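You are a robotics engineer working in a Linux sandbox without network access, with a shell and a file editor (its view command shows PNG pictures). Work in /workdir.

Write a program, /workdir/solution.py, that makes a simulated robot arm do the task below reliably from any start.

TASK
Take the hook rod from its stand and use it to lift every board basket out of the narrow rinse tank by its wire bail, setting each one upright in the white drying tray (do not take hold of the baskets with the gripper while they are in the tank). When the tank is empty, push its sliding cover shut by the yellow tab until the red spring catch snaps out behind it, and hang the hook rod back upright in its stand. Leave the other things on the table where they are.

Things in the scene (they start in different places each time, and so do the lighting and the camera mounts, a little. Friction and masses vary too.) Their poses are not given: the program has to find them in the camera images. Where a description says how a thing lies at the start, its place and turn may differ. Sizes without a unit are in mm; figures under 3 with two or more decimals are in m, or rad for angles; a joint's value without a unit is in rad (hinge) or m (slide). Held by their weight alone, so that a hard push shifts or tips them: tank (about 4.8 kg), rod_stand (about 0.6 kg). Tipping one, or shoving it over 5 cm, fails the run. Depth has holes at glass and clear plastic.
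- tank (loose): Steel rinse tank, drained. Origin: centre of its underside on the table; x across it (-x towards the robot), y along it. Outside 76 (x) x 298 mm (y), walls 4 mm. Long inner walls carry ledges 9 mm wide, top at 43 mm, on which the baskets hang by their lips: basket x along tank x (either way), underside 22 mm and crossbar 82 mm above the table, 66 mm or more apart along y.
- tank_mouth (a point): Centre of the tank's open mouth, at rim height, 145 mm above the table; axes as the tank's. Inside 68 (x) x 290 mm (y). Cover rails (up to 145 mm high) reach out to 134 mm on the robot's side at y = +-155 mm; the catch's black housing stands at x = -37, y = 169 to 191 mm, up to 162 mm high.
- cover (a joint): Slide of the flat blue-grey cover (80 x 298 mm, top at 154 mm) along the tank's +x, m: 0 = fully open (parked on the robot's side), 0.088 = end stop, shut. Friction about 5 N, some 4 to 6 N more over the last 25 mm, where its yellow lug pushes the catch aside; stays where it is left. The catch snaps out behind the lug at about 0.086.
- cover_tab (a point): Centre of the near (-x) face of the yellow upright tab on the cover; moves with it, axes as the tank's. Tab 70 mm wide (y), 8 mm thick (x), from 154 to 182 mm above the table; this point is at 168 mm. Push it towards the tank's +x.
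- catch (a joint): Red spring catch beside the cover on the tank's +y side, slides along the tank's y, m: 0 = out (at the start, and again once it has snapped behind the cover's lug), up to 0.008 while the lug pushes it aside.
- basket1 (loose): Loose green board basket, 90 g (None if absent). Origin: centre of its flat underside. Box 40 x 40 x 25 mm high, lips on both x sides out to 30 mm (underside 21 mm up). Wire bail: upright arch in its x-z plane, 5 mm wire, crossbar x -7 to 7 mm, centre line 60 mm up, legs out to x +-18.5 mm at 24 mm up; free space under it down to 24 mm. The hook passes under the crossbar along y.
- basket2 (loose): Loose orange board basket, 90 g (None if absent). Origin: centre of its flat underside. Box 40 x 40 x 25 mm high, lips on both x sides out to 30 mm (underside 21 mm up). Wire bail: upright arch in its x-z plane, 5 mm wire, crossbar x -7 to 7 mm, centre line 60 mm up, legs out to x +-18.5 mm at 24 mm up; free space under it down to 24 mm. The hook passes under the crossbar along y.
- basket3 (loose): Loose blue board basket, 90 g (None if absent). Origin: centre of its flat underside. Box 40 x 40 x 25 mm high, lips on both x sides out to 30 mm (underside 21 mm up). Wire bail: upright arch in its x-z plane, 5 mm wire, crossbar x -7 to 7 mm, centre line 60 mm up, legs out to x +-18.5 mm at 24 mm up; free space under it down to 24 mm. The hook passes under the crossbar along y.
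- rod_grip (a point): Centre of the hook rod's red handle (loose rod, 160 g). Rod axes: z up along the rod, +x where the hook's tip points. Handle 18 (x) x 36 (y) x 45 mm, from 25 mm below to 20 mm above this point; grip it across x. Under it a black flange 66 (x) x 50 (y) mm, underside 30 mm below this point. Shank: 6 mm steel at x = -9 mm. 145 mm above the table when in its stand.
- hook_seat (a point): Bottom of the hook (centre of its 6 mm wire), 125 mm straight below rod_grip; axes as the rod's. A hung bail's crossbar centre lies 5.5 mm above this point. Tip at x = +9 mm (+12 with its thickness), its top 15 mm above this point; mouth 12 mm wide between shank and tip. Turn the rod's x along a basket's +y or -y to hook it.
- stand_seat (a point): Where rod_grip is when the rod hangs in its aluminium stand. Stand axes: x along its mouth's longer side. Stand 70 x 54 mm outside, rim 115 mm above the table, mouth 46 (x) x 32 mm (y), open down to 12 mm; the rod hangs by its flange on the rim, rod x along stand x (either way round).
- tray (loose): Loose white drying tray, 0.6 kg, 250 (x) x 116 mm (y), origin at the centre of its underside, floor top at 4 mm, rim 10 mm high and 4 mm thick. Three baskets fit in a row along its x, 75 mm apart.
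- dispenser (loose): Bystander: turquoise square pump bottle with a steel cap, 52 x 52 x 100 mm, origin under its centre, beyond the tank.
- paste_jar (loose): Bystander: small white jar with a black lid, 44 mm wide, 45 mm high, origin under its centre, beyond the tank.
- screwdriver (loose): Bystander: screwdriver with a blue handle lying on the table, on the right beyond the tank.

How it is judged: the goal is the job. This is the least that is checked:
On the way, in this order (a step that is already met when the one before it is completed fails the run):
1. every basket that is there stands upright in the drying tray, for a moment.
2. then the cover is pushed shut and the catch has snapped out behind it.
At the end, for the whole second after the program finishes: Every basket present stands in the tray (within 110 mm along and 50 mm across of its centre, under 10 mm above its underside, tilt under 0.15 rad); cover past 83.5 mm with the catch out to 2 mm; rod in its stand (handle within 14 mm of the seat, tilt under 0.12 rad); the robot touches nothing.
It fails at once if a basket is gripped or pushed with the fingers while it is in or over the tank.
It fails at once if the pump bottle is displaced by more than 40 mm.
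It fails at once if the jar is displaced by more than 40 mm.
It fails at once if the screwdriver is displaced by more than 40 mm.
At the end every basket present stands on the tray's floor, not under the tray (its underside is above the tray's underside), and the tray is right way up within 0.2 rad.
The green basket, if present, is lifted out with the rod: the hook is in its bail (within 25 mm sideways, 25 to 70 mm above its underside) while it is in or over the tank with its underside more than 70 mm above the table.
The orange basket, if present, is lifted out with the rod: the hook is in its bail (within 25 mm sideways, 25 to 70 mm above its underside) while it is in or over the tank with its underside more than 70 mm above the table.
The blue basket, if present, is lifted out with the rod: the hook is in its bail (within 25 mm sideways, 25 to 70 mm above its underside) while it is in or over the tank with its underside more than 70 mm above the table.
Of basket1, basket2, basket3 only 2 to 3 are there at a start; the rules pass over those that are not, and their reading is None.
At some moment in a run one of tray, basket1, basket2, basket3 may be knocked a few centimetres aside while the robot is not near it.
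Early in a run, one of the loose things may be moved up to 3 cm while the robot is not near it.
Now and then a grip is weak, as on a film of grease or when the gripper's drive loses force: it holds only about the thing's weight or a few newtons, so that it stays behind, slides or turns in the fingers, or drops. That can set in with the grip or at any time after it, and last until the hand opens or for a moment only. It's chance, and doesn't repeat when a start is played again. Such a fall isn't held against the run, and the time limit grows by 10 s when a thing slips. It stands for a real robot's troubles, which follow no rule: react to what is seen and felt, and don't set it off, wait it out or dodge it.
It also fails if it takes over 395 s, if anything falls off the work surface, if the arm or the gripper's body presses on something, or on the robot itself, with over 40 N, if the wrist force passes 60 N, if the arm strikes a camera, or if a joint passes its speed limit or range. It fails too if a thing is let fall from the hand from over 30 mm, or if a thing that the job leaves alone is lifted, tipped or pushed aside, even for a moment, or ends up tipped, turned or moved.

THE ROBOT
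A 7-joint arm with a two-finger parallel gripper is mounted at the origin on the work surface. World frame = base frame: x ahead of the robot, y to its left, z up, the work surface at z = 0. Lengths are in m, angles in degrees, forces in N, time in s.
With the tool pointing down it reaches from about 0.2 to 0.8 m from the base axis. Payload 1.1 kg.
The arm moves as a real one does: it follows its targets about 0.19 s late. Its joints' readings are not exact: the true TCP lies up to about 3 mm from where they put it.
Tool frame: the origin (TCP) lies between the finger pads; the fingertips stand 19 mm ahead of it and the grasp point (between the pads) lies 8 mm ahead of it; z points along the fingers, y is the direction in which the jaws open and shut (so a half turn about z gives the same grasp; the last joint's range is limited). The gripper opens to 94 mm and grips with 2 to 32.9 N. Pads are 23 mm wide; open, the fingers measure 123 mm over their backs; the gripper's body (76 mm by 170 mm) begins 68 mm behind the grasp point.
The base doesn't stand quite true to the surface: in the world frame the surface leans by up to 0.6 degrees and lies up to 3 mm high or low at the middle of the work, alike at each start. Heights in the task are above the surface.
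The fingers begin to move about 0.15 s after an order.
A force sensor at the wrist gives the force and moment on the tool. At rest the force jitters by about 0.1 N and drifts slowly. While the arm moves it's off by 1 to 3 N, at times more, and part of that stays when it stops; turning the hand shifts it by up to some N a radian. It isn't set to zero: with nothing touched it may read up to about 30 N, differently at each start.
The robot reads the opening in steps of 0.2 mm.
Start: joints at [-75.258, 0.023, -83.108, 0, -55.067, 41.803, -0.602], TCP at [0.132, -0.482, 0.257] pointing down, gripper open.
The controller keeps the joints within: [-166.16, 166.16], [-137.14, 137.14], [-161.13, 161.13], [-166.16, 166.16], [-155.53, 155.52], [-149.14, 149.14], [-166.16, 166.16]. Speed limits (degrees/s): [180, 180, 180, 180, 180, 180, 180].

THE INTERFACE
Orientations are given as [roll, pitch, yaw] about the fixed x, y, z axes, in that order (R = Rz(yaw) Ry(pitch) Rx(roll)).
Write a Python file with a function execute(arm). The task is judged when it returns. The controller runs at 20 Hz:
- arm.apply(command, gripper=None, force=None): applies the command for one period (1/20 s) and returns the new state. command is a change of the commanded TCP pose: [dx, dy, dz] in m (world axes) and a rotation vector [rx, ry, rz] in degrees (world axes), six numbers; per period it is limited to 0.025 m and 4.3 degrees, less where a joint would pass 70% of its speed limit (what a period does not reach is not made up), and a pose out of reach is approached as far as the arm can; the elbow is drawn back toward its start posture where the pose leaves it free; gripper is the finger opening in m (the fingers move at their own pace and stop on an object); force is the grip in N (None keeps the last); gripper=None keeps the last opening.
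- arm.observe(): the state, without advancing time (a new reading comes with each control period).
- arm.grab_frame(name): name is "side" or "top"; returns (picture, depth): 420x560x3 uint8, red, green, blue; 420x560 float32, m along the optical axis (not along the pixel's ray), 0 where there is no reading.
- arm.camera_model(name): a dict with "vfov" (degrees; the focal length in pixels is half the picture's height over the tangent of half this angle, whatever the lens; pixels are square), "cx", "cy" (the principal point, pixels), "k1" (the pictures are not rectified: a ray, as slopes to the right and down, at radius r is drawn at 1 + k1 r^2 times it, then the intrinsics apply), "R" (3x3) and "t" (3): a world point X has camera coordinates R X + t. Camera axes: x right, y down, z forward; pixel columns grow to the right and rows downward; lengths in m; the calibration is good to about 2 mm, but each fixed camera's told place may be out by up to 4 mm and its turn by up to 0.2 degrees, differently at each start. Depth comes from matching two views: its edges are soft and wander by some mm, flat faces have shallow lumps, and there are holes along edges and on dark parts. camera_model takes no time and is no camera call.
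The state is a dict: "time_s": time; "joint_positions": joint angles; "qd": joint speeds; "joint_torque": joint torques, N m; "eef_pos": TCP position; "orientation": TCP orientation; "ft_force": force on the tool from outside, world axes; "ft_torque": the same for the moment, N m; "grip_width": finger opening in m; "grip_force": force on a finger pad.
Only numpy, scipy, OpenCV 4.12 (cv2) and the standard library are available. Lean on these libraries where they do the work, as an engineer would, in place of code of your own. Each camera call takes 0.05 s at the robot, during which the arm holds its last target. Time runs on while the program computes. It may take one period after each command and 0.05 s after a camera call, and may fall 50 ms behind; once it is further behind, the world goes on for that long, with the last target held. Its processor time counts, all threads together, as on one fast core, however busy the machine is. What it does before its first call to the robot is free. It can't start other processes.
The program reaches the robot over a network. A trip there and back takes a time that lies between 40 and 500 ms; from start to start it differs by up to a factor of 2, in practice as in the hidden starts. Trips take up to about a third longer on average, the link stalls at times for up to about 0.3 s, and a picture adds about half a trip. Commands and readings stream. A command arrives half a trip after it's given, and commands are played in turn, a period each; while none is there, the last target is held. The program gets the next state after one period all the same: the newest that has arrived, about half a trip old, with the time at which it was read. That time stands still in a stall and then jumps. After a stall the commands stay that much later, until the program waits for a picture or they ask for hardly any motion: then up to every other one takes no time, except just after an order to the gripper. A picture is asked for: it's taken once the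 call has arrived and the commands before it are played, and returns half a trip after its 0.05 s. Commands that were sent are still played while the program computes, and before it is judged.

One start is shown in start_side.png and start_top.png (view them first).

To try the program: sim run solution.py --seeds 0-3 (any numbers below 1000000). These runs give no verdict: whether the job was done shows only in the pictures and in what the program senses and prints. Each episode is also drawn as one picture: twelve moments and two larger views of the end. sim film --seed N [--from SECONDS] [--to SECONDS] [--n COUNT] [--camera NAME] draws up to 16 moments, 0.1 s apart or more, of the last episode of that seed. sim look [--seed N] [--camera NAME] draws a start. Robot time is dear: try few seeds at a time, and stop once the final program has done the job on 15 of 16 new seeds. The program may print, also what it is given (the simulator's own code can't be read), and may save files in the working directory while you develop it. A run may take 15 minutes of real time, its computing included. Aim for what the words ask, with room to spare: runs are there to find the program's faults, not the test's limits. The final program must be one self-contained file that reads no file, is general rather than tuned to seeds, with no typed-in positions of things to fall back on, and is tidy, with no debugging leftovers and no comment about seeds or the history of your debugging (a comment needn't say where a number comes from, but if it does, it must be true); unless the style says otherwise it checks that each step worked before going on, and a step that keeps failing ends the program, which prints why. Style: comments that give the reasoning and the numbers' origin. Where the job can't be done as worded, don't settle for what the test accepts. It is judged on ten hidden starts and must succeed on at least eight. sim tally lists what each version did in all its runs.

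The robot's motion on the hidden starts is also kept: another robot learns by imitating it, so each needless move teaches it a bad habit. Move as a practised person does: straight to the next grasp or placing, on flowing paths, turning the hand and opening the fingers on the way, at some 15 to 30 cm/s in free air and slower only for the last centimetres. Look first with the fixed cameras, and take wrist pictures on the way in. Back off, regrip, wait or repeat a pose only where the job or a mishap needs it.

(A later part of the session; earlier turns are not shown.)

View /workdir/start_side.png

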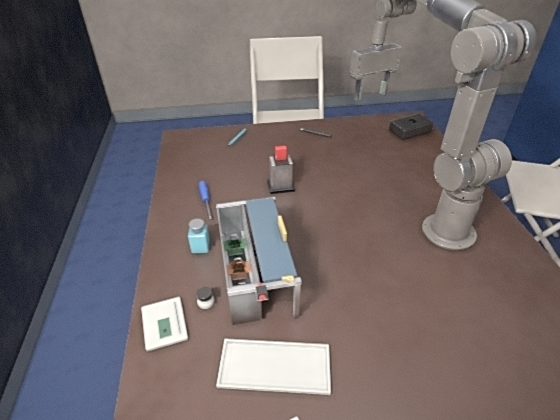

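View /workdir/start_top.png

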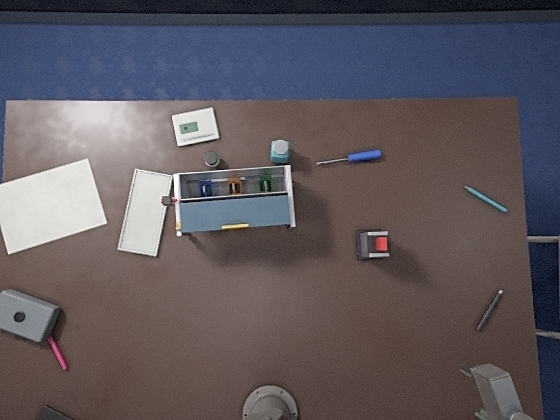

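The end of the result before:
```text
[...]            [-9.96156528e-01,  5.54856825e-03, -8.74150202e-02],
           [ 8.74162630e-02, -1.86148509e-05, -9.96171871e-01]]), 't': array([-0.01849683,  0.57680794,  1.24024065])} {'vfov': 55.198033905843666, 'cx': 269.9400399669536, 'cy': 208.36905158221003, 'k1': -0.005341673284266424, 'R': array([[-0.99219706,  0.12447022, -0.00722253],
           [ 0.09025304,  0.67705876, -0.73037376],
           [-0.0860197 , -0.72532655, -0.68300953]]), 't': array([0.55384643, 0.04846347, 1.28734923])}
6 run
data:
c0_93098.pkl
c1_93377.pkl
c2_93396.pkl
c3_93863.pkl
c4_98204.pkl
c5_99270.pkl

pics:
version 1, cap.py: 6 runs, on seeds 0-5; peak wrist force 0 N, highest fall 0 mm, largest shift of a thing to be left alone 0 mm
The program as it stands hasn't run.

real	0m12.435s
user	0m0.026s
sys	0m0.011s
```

```bash
cd /workdir; cat > v.py <<'E'
import numpy as np, cv2, pickle, glob
def load(i):
    return pickle.load(open(glob.glob('data/c%d_*'%i)[0],'rb'))
if __name__=='__main__':
  for n in ('top','side'):
    ims=[[f for f in load(i)['frames'] if f[0]==n][0][1] for i in range(6)]
    cv2.imwrite('pics/all_%s.png'%n,np.vstack([np.hstack(ims[:3]),np.hstack(ims[3:])])[...,::-1])
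E
python3 v.py
```

View /workdir/pics/all_top.png

View /workdir/pics/all_side.png

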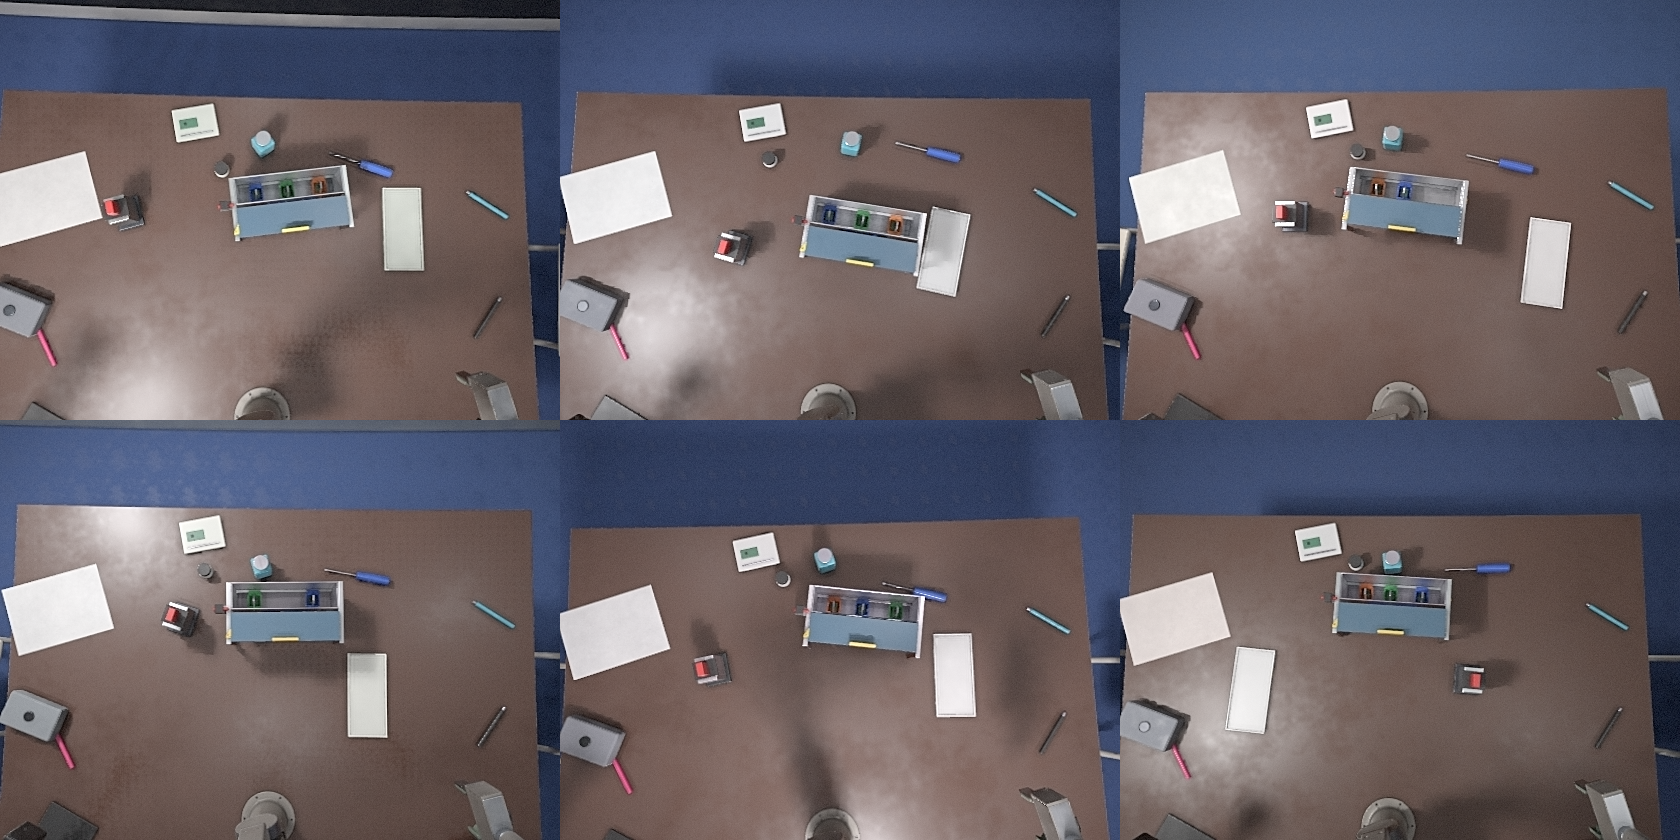

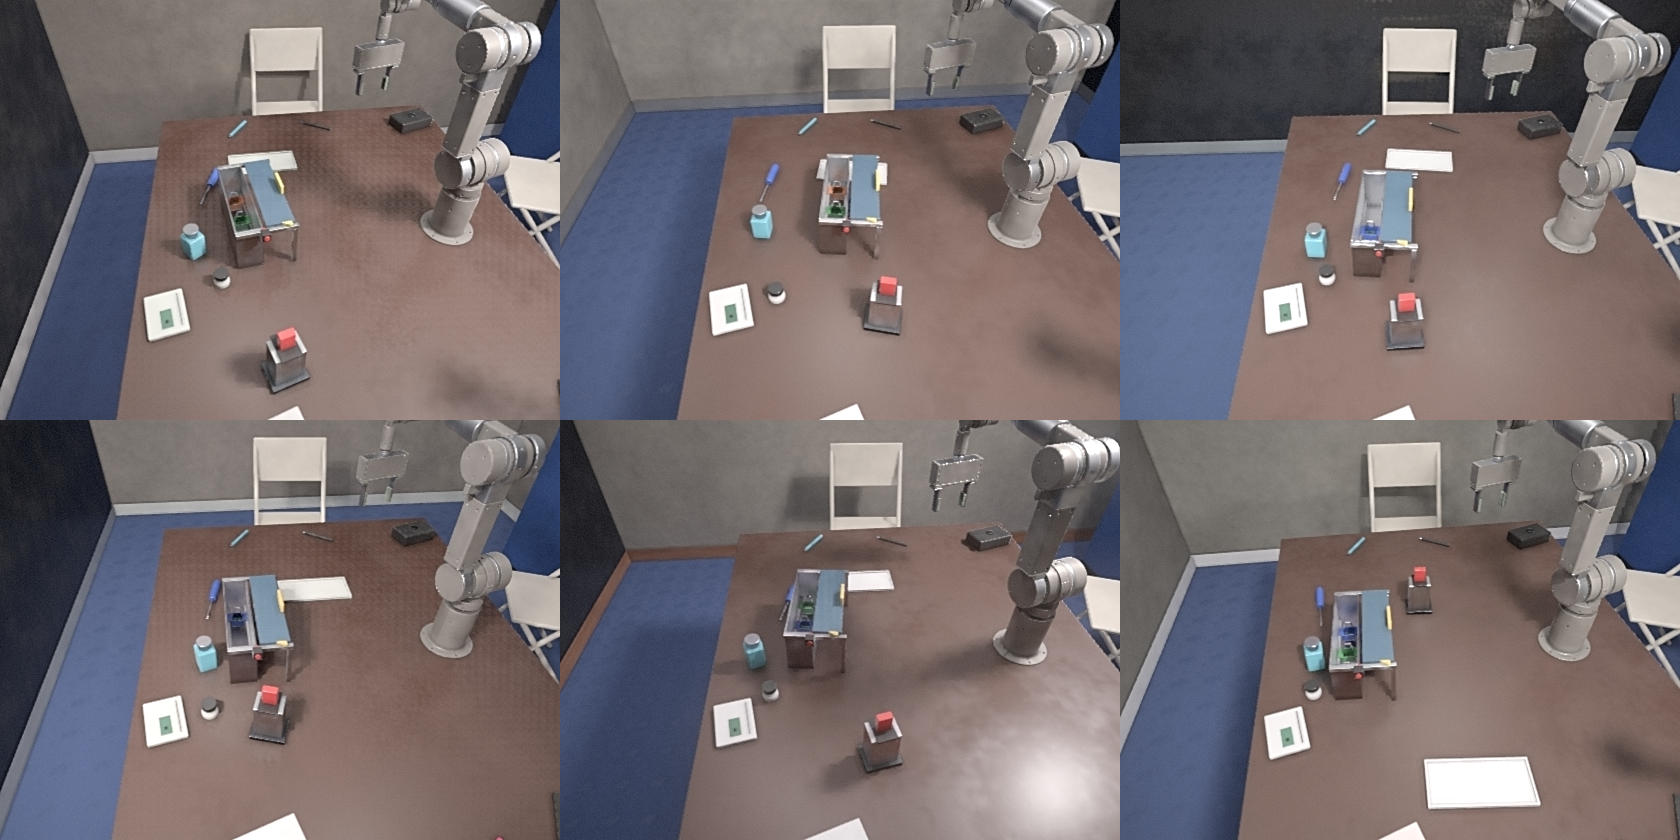

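```bash
cd /workdir; cat >> v.py <<'E'
def rays(m):
    f=210/np.tan(np.radians(m['vfov'])/2)
    u,v=np.meshgrid(np.arange(560.),np.arange(420.))
    xd=(u-m['cx'])/f; yd=(v-m['cy'])/f
    x,y=xd.copy(),yd.copy()
    for _ in range(8):
        s=1+m['k1']*(x*x+y*y); x=xd/s; y=yd/s
    return np.dstack([x,y,np.ones_like(x)])
def cloud(m,d):
    return (rays(m)*d[...,None]-m['t'])@m['R']
def zoom(im,u,v,w,h,s,interp=cv2.INTER_CUBIC):
    return cv2.resize(im[v-h//2:v+h//2,u-w//2:u+w//2],None,fx=s,fy=s,interpolation=interp)
def zcol(P,d,lo=-.01,hi=.19):
    c=cv2.applyColorMap(np.clip((P[...,2]-lo)/(hi-lo)*255,0,255).astype(np.uint8),cv2.COLORMAP_TURBO); c[d==0]=0; return c
E
cat > z.py <<'E'
from v import *
D=load(1)
rows=[]
for n,u,v in (('top',280,235),('side',290,245)):
    fr=[f for f in D['frames'] if f[0]==n]
    _,im,d=fr[0]
    P=cloud(D[n],d)
    w,h=(280,120) if n=='top' else (280,190)
    cv2.imwrite('pics/z_%s.png'%n,np.vstack([zoom(im[...,::-1],u,v,w,h,6 if n=='top' else 4),zoom(zcol(P,d),u,v,w,h,6 if n=='top' else 4,cv2.INTER_NEAREST)]))
    ok=(fr[0][2]>0)&(fr[1][2]>0)
    print(np.median(abs(fr[0][2]-fr[1][2])[ok]),np.std(fr[0][1].astype(float)-fr[1][1]), -D[n]['R'].T@D[n]['t'])
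E
python3 z.py
```

View /workdir/pics/z_top.png

View /workdir/pics/z_side.png

```text
0.0033066273 3.93225455319804 [ 0.46133742 -0.02191993  1.27101485]
0.0043548346 2.6798819113520755 [0.64920219 0.83472243 0.9058918 ]
```

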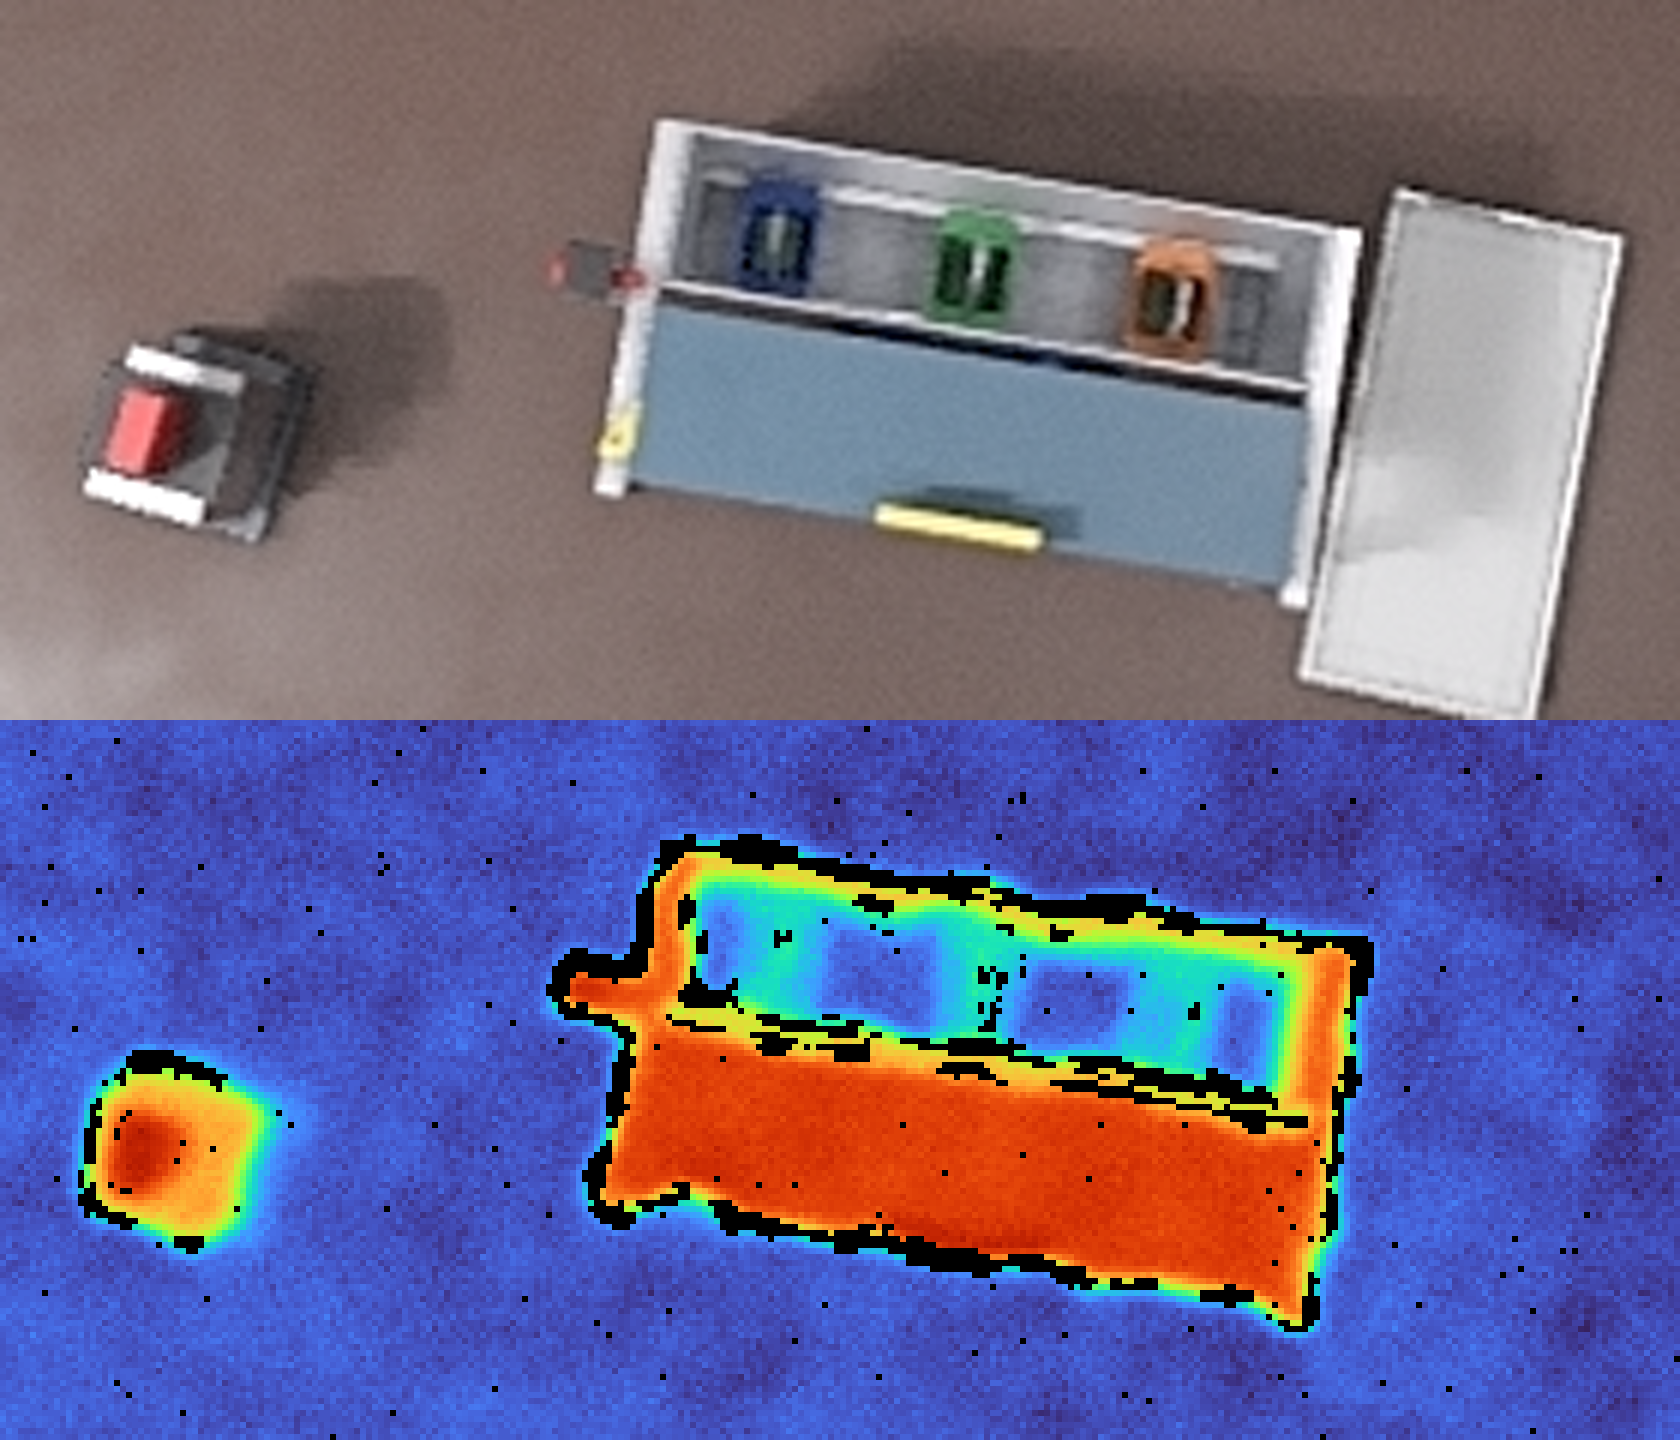

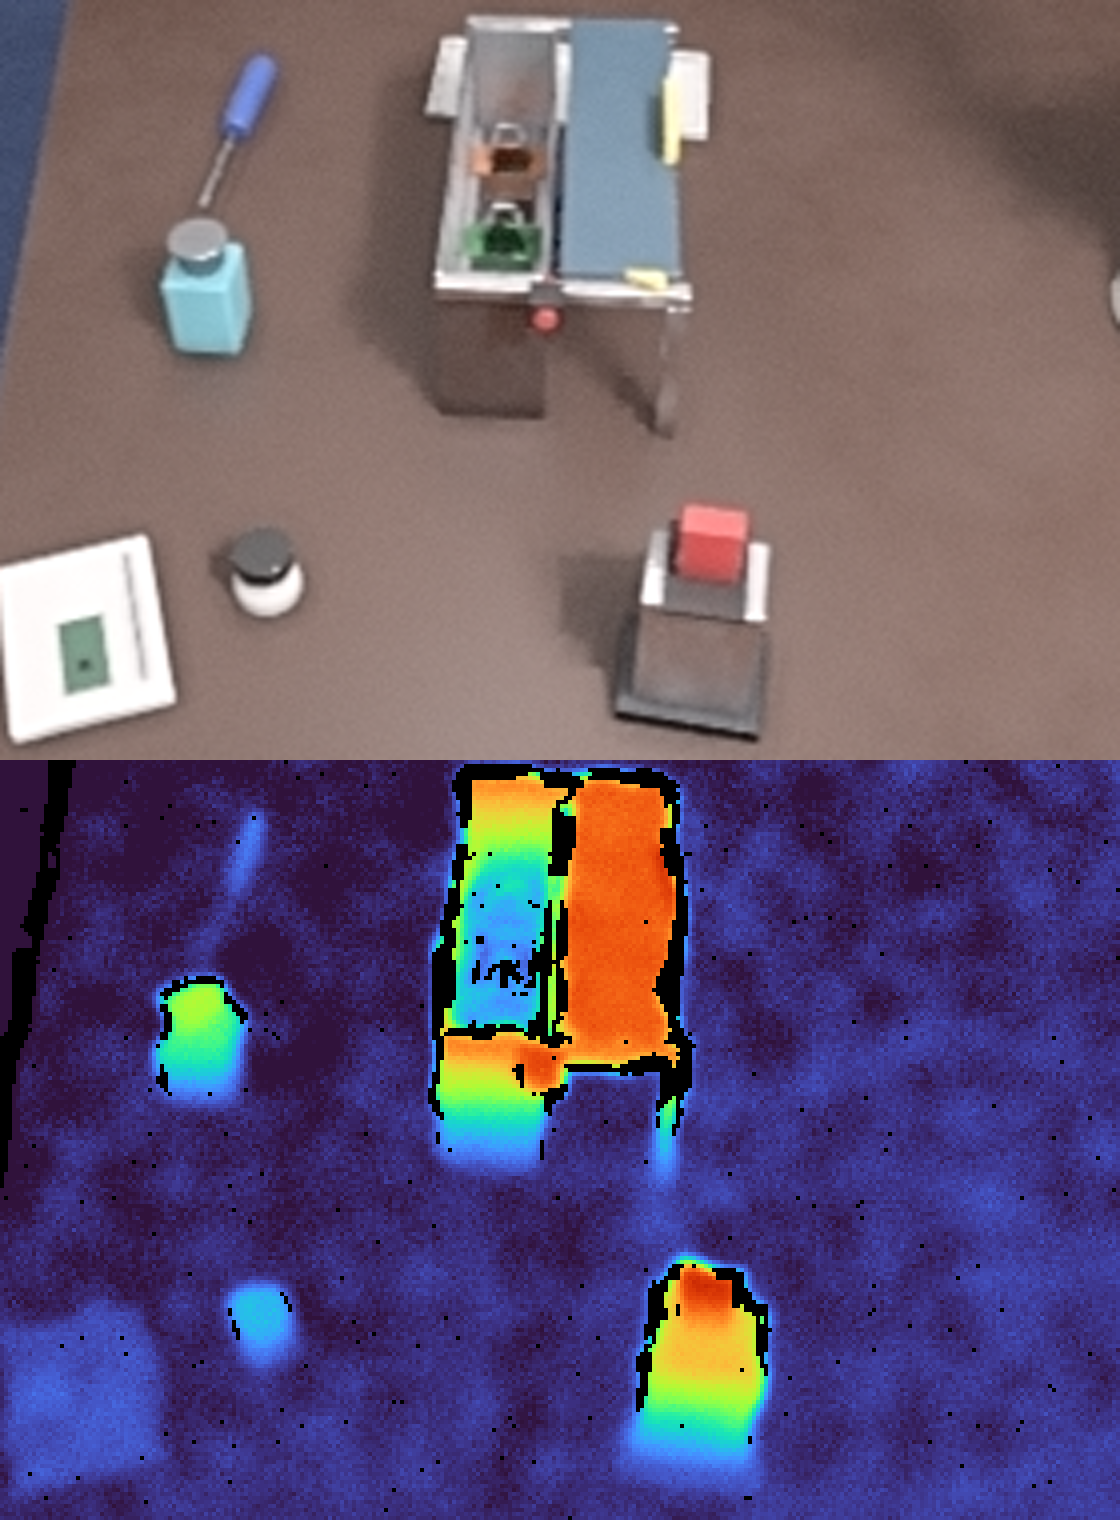

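```bash
cd /workdir; cat > z.py <<'E'
from v import *
for i in range(6):
  D=load(i)
  for n in ('top','side'):
    o=[]
    for _,im,d in [f for f in D['frames'] if f[0]==n]:
      P=cloud(D[n],d)[d>0]
      P=P[(P[:,0]>.2)&(P[:,0]<.8)&(abs(P[:,1])<.5)&(abs(P[:,2])<.03)]
      A=np.c_[np.ones(len(P)),P[:,0]-.5,P[:,1]];k=np.ones(len(P),bool)
      for _ in range(5):
        c=np.linalg.lstsq(A[k],P[k,2],rcond=None)[0];r=P[:,2]-A@c;k=abs(r)<2.5*r[k].std()
      o.append(np.round([c[0]*1e3,np.degrees(c[1]),np.degrees(c[2]),r[k].std()*1e3],2))
    print(i,n,*o)
rows=[]
for n in ('top','side'):
  r=[]
  for i in range(6):
    D=load(i); im=np.mean([f[1] for f in D['frames'] if f[0]==n],0); d=[f[2] for f in D['frames'] if f[0]==n][0]
    P=cloud(D[n],d)
    m=(im[...,0]>1.6*im[...,1])&(im[...,0]>1.6*im[...,2])&(im[...,0]>120)&(P[...,2]>.1)&(d>0)
    k,l,s,c=cv2.connectedComponentsWithStats(m.astype(np.uint8)); j=1+np.argmax(s[1:,4]); u,v=c[j].astype(int)
    r.append(zoom(im.astype(np.uint8)[...,::-1],u,v+(15 if n=='side' else 0),56,70,9))
  cv2.imwrite('pics/z_%s.png'%n,np.vstack([np.hstack(r[:3]),np.hstack(r[3:])]))
E
python3 z.py
```

View /workdir/pics/z_top.png

View /workdir/pics/z_side.png

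```text
0 top [ 8.64 -0.14  0.5   3.17] [ 8.44 -0.15  0.47  3.25] [ 8.64 -0.16  0.47  3.25]
0 side [ 1.42 -0.35  0.23  2.66] [ 1.3  -0.3   0.24  2.7 ] [ 1.5  -0.29  0.24  2.68]
1 top [ 7.83 -0.39  0.27  3.26] [ 7.87 -0.41  0.27  3.22] [ 7.9  -0.36  0.28  3.23]
1 side [-3.59 -0.44  0.39  2.68] [-3.45 -0.37  0.35  2.73] [-3.73 -0.43  0.4   2.76]
2 top [ 0.29 -0.28  0.31  3.33] [ 0.37 -0.21  0.29  3.23] [ 0.43 -0.22  0.3   3.25]
2 side [ 2.77 -0.09  0.35  2.71] [ 2.84 -0.1   0.32  2.7 ] [ 2.75 -0.02  0.31  2.81]
3 top [ 3.66 -0.3   0.23  3.4 ] [ 3.69 -0.37  0.25  3.39] [ 3.79 -0.34  0.25  3.41]
3 side [ 8.24 -0.12  0.13  2.76] [ 8.25 -0.23  0.13  2.65] [ 8.23 -0.14  0.14  2.72]
4 top [-1.88 -0.27  0.27  3.38] [-1.79 -0.29  0.27  3.33] [-1.9  -0.33  0.25  3.29]
4 side [ 0.61 -0.24  0.32  2.63] [ 0.26 -0.21  0.36  2.58] [ 0.45 -0.24  0.34  2.61]
5 top [ 4.36 -0.29  0.44  3.34] [ 4.4  -0.28  0.45  3.34] [ 4.39 -0.28  0.44  3.26]
5 side [ 1.54 -0.28  0.53  2.85] [ 1.87 -0.3   0.45  2.96] [ 1.67 -0.33  0.46  2.91]
```

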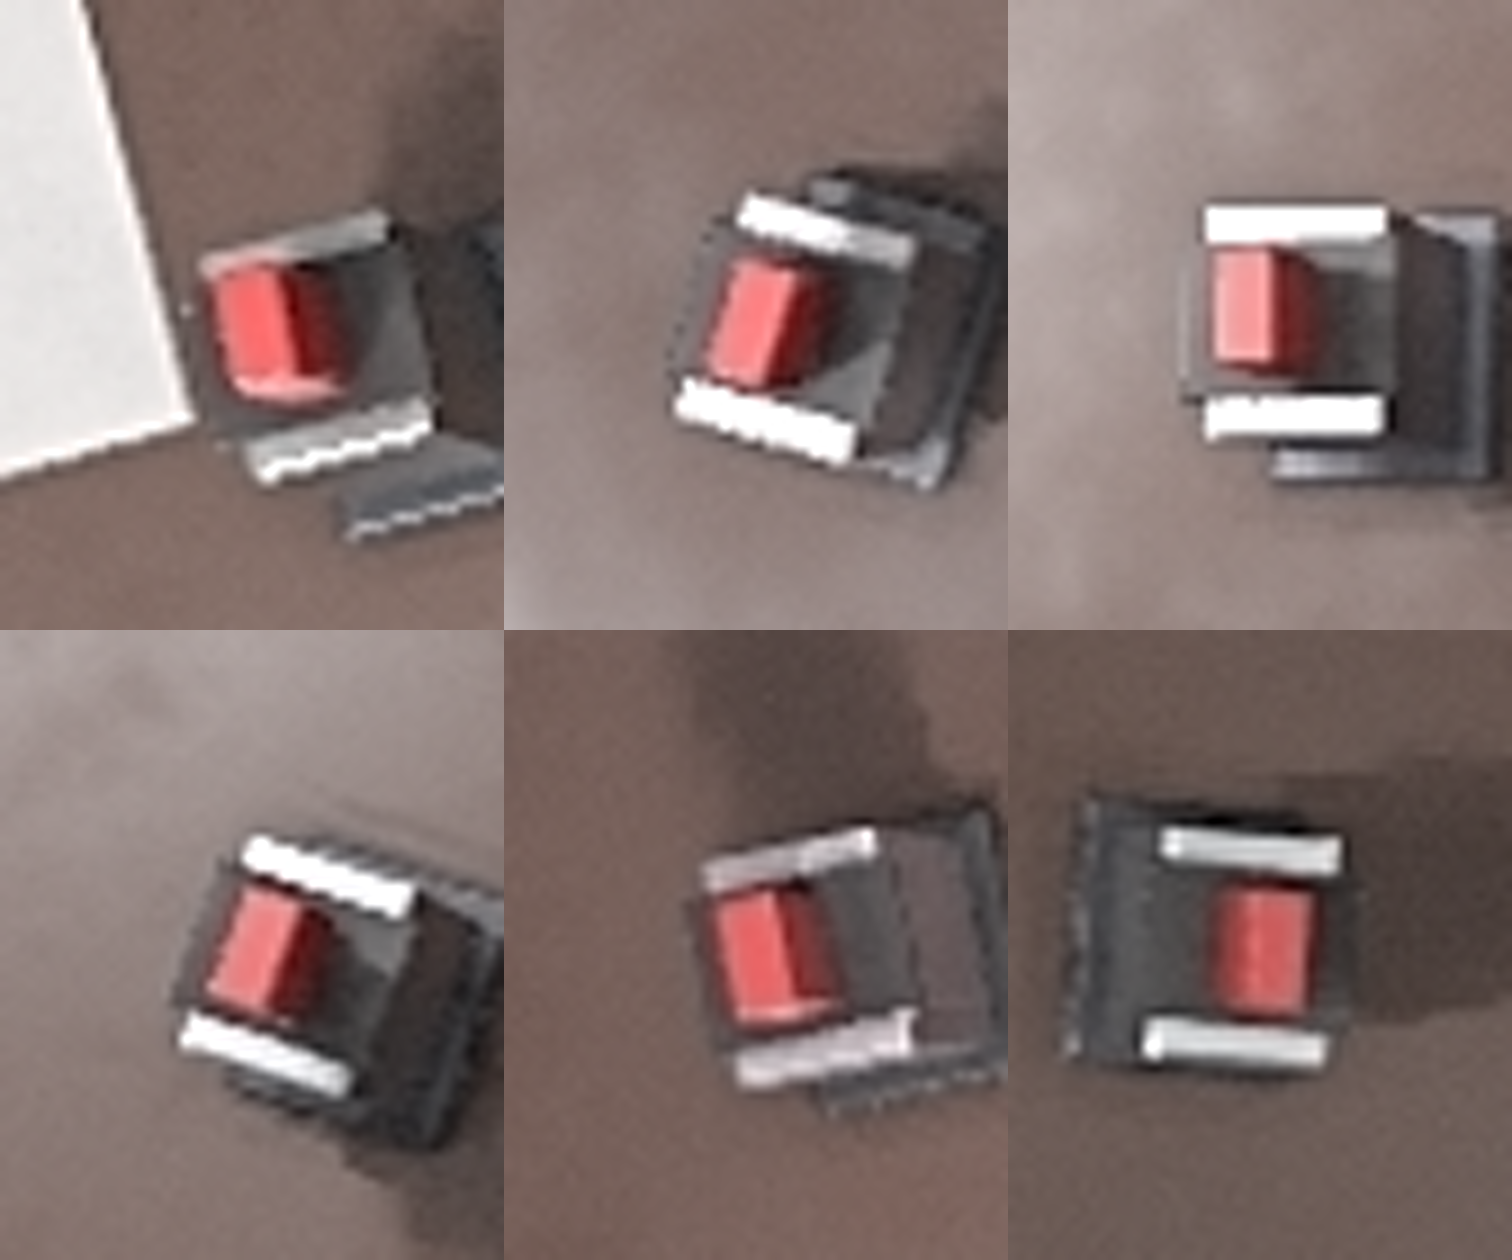

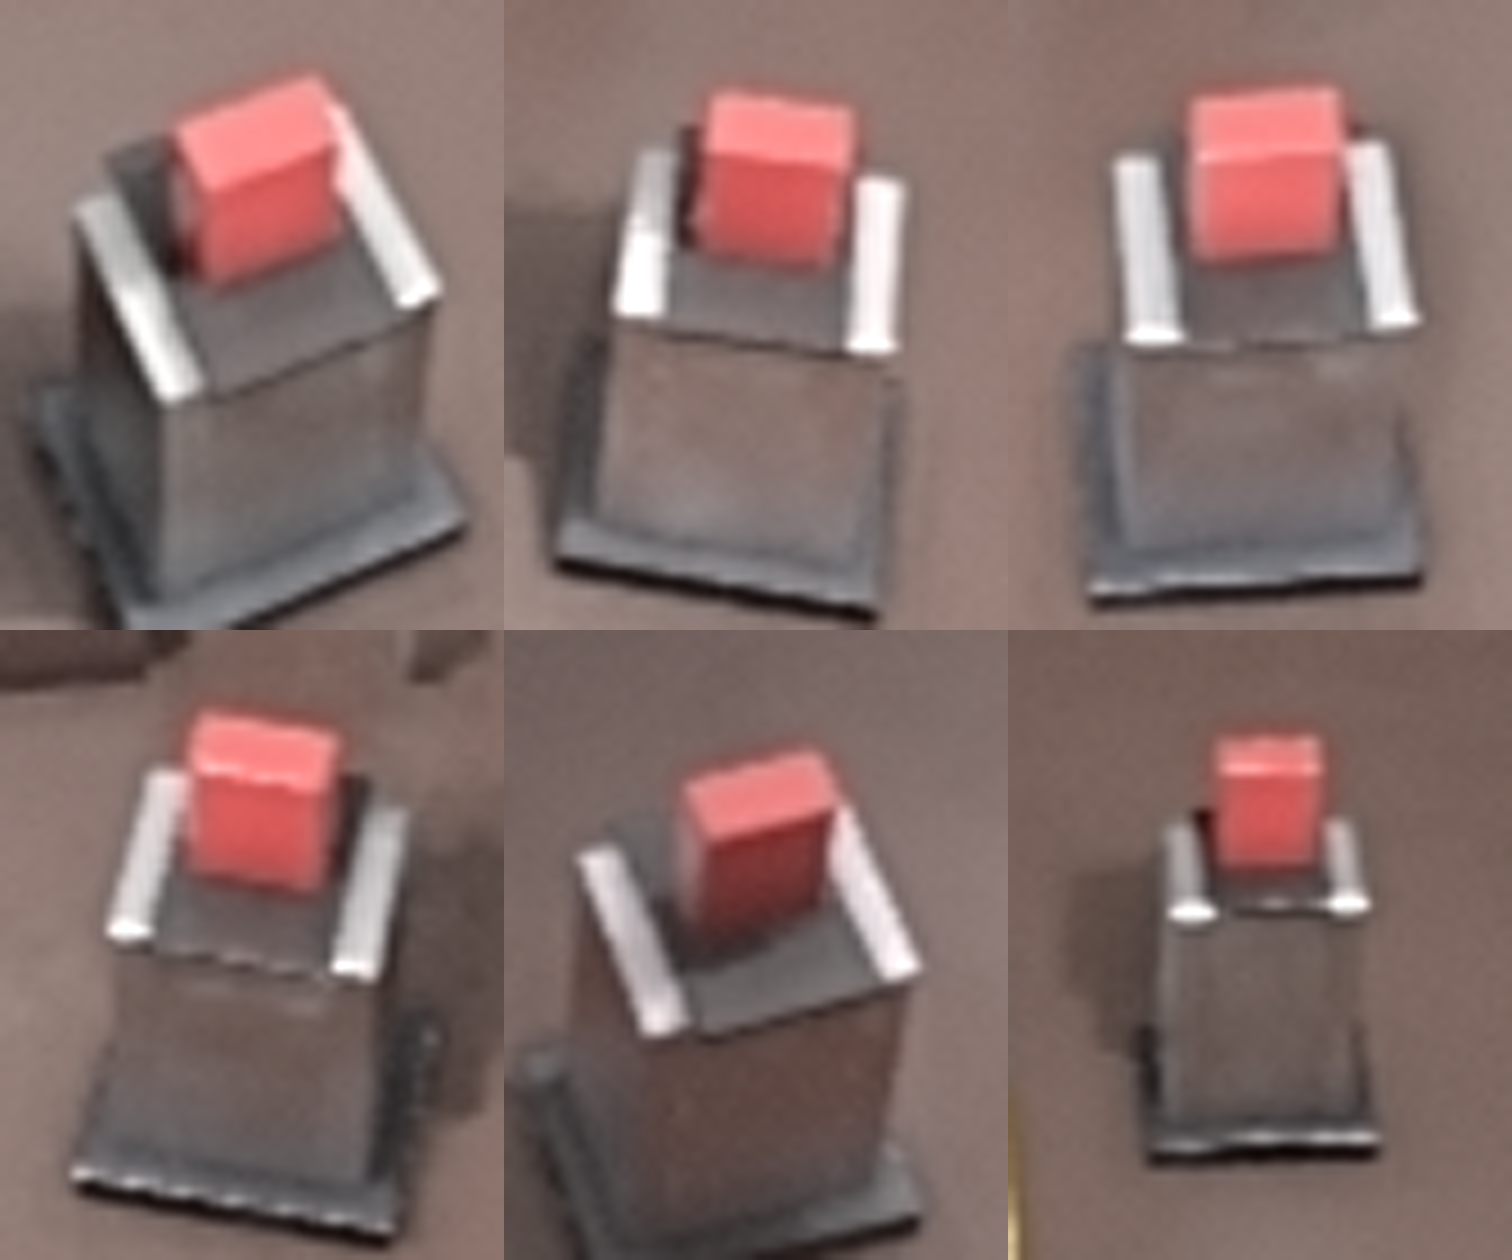

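```bash
cd /workdir; cat > z.py <<'E'
from v import *
r=[];r2=[]
for i in range(6):
    D=load(i); im=[f[1] for f in D['frames'] if f[0]=='top'][0].astype(float); d=[f[2] for f in D['frames'] if f[0]=='top'][0]
    P=cloud(D['top'],d)
    m=(im[...,2]>1.2*im[...,0])&(P[...,2]>.13)&(d>0)
    k,l,s,c=cv2.connectedComponentsWithStats(m.astype(np.uint8)); j=1+np.argmax(s[1:,4]); u,v=c[j].astype(int)
    print(np.median(im[l==j],0))
    r.append(zoom(im.astype(np.uint8)[...,::-1],u,v-25,120,50,8))
    y=cv2.cvtColor(im.astype(np.uint8),cv2.COLOR_RGB2YCrCb);y[...,0]=128
    r2.append(zoom(cv2.cvtColor(y,cv2.COLOR_YCrCb2BGR),u,v-25,120,50,8,cv2.INTER_NEAREST))
cv2.imwrite('pics/z_top.png',np.vstack([np.hstack([np.vstack(r[:3]),np.vstack(r[3:])]),np.hstack(r2[:2])]))
E
python3 z.py
```

View /workdir/pics/z_top.png

```text
[125. 150. 170.]
[118. 142. 163.]
[113. 137. 156.]
[114. 138. 158.]
[122. 144. 164.]
[101. 124. 142.]
```

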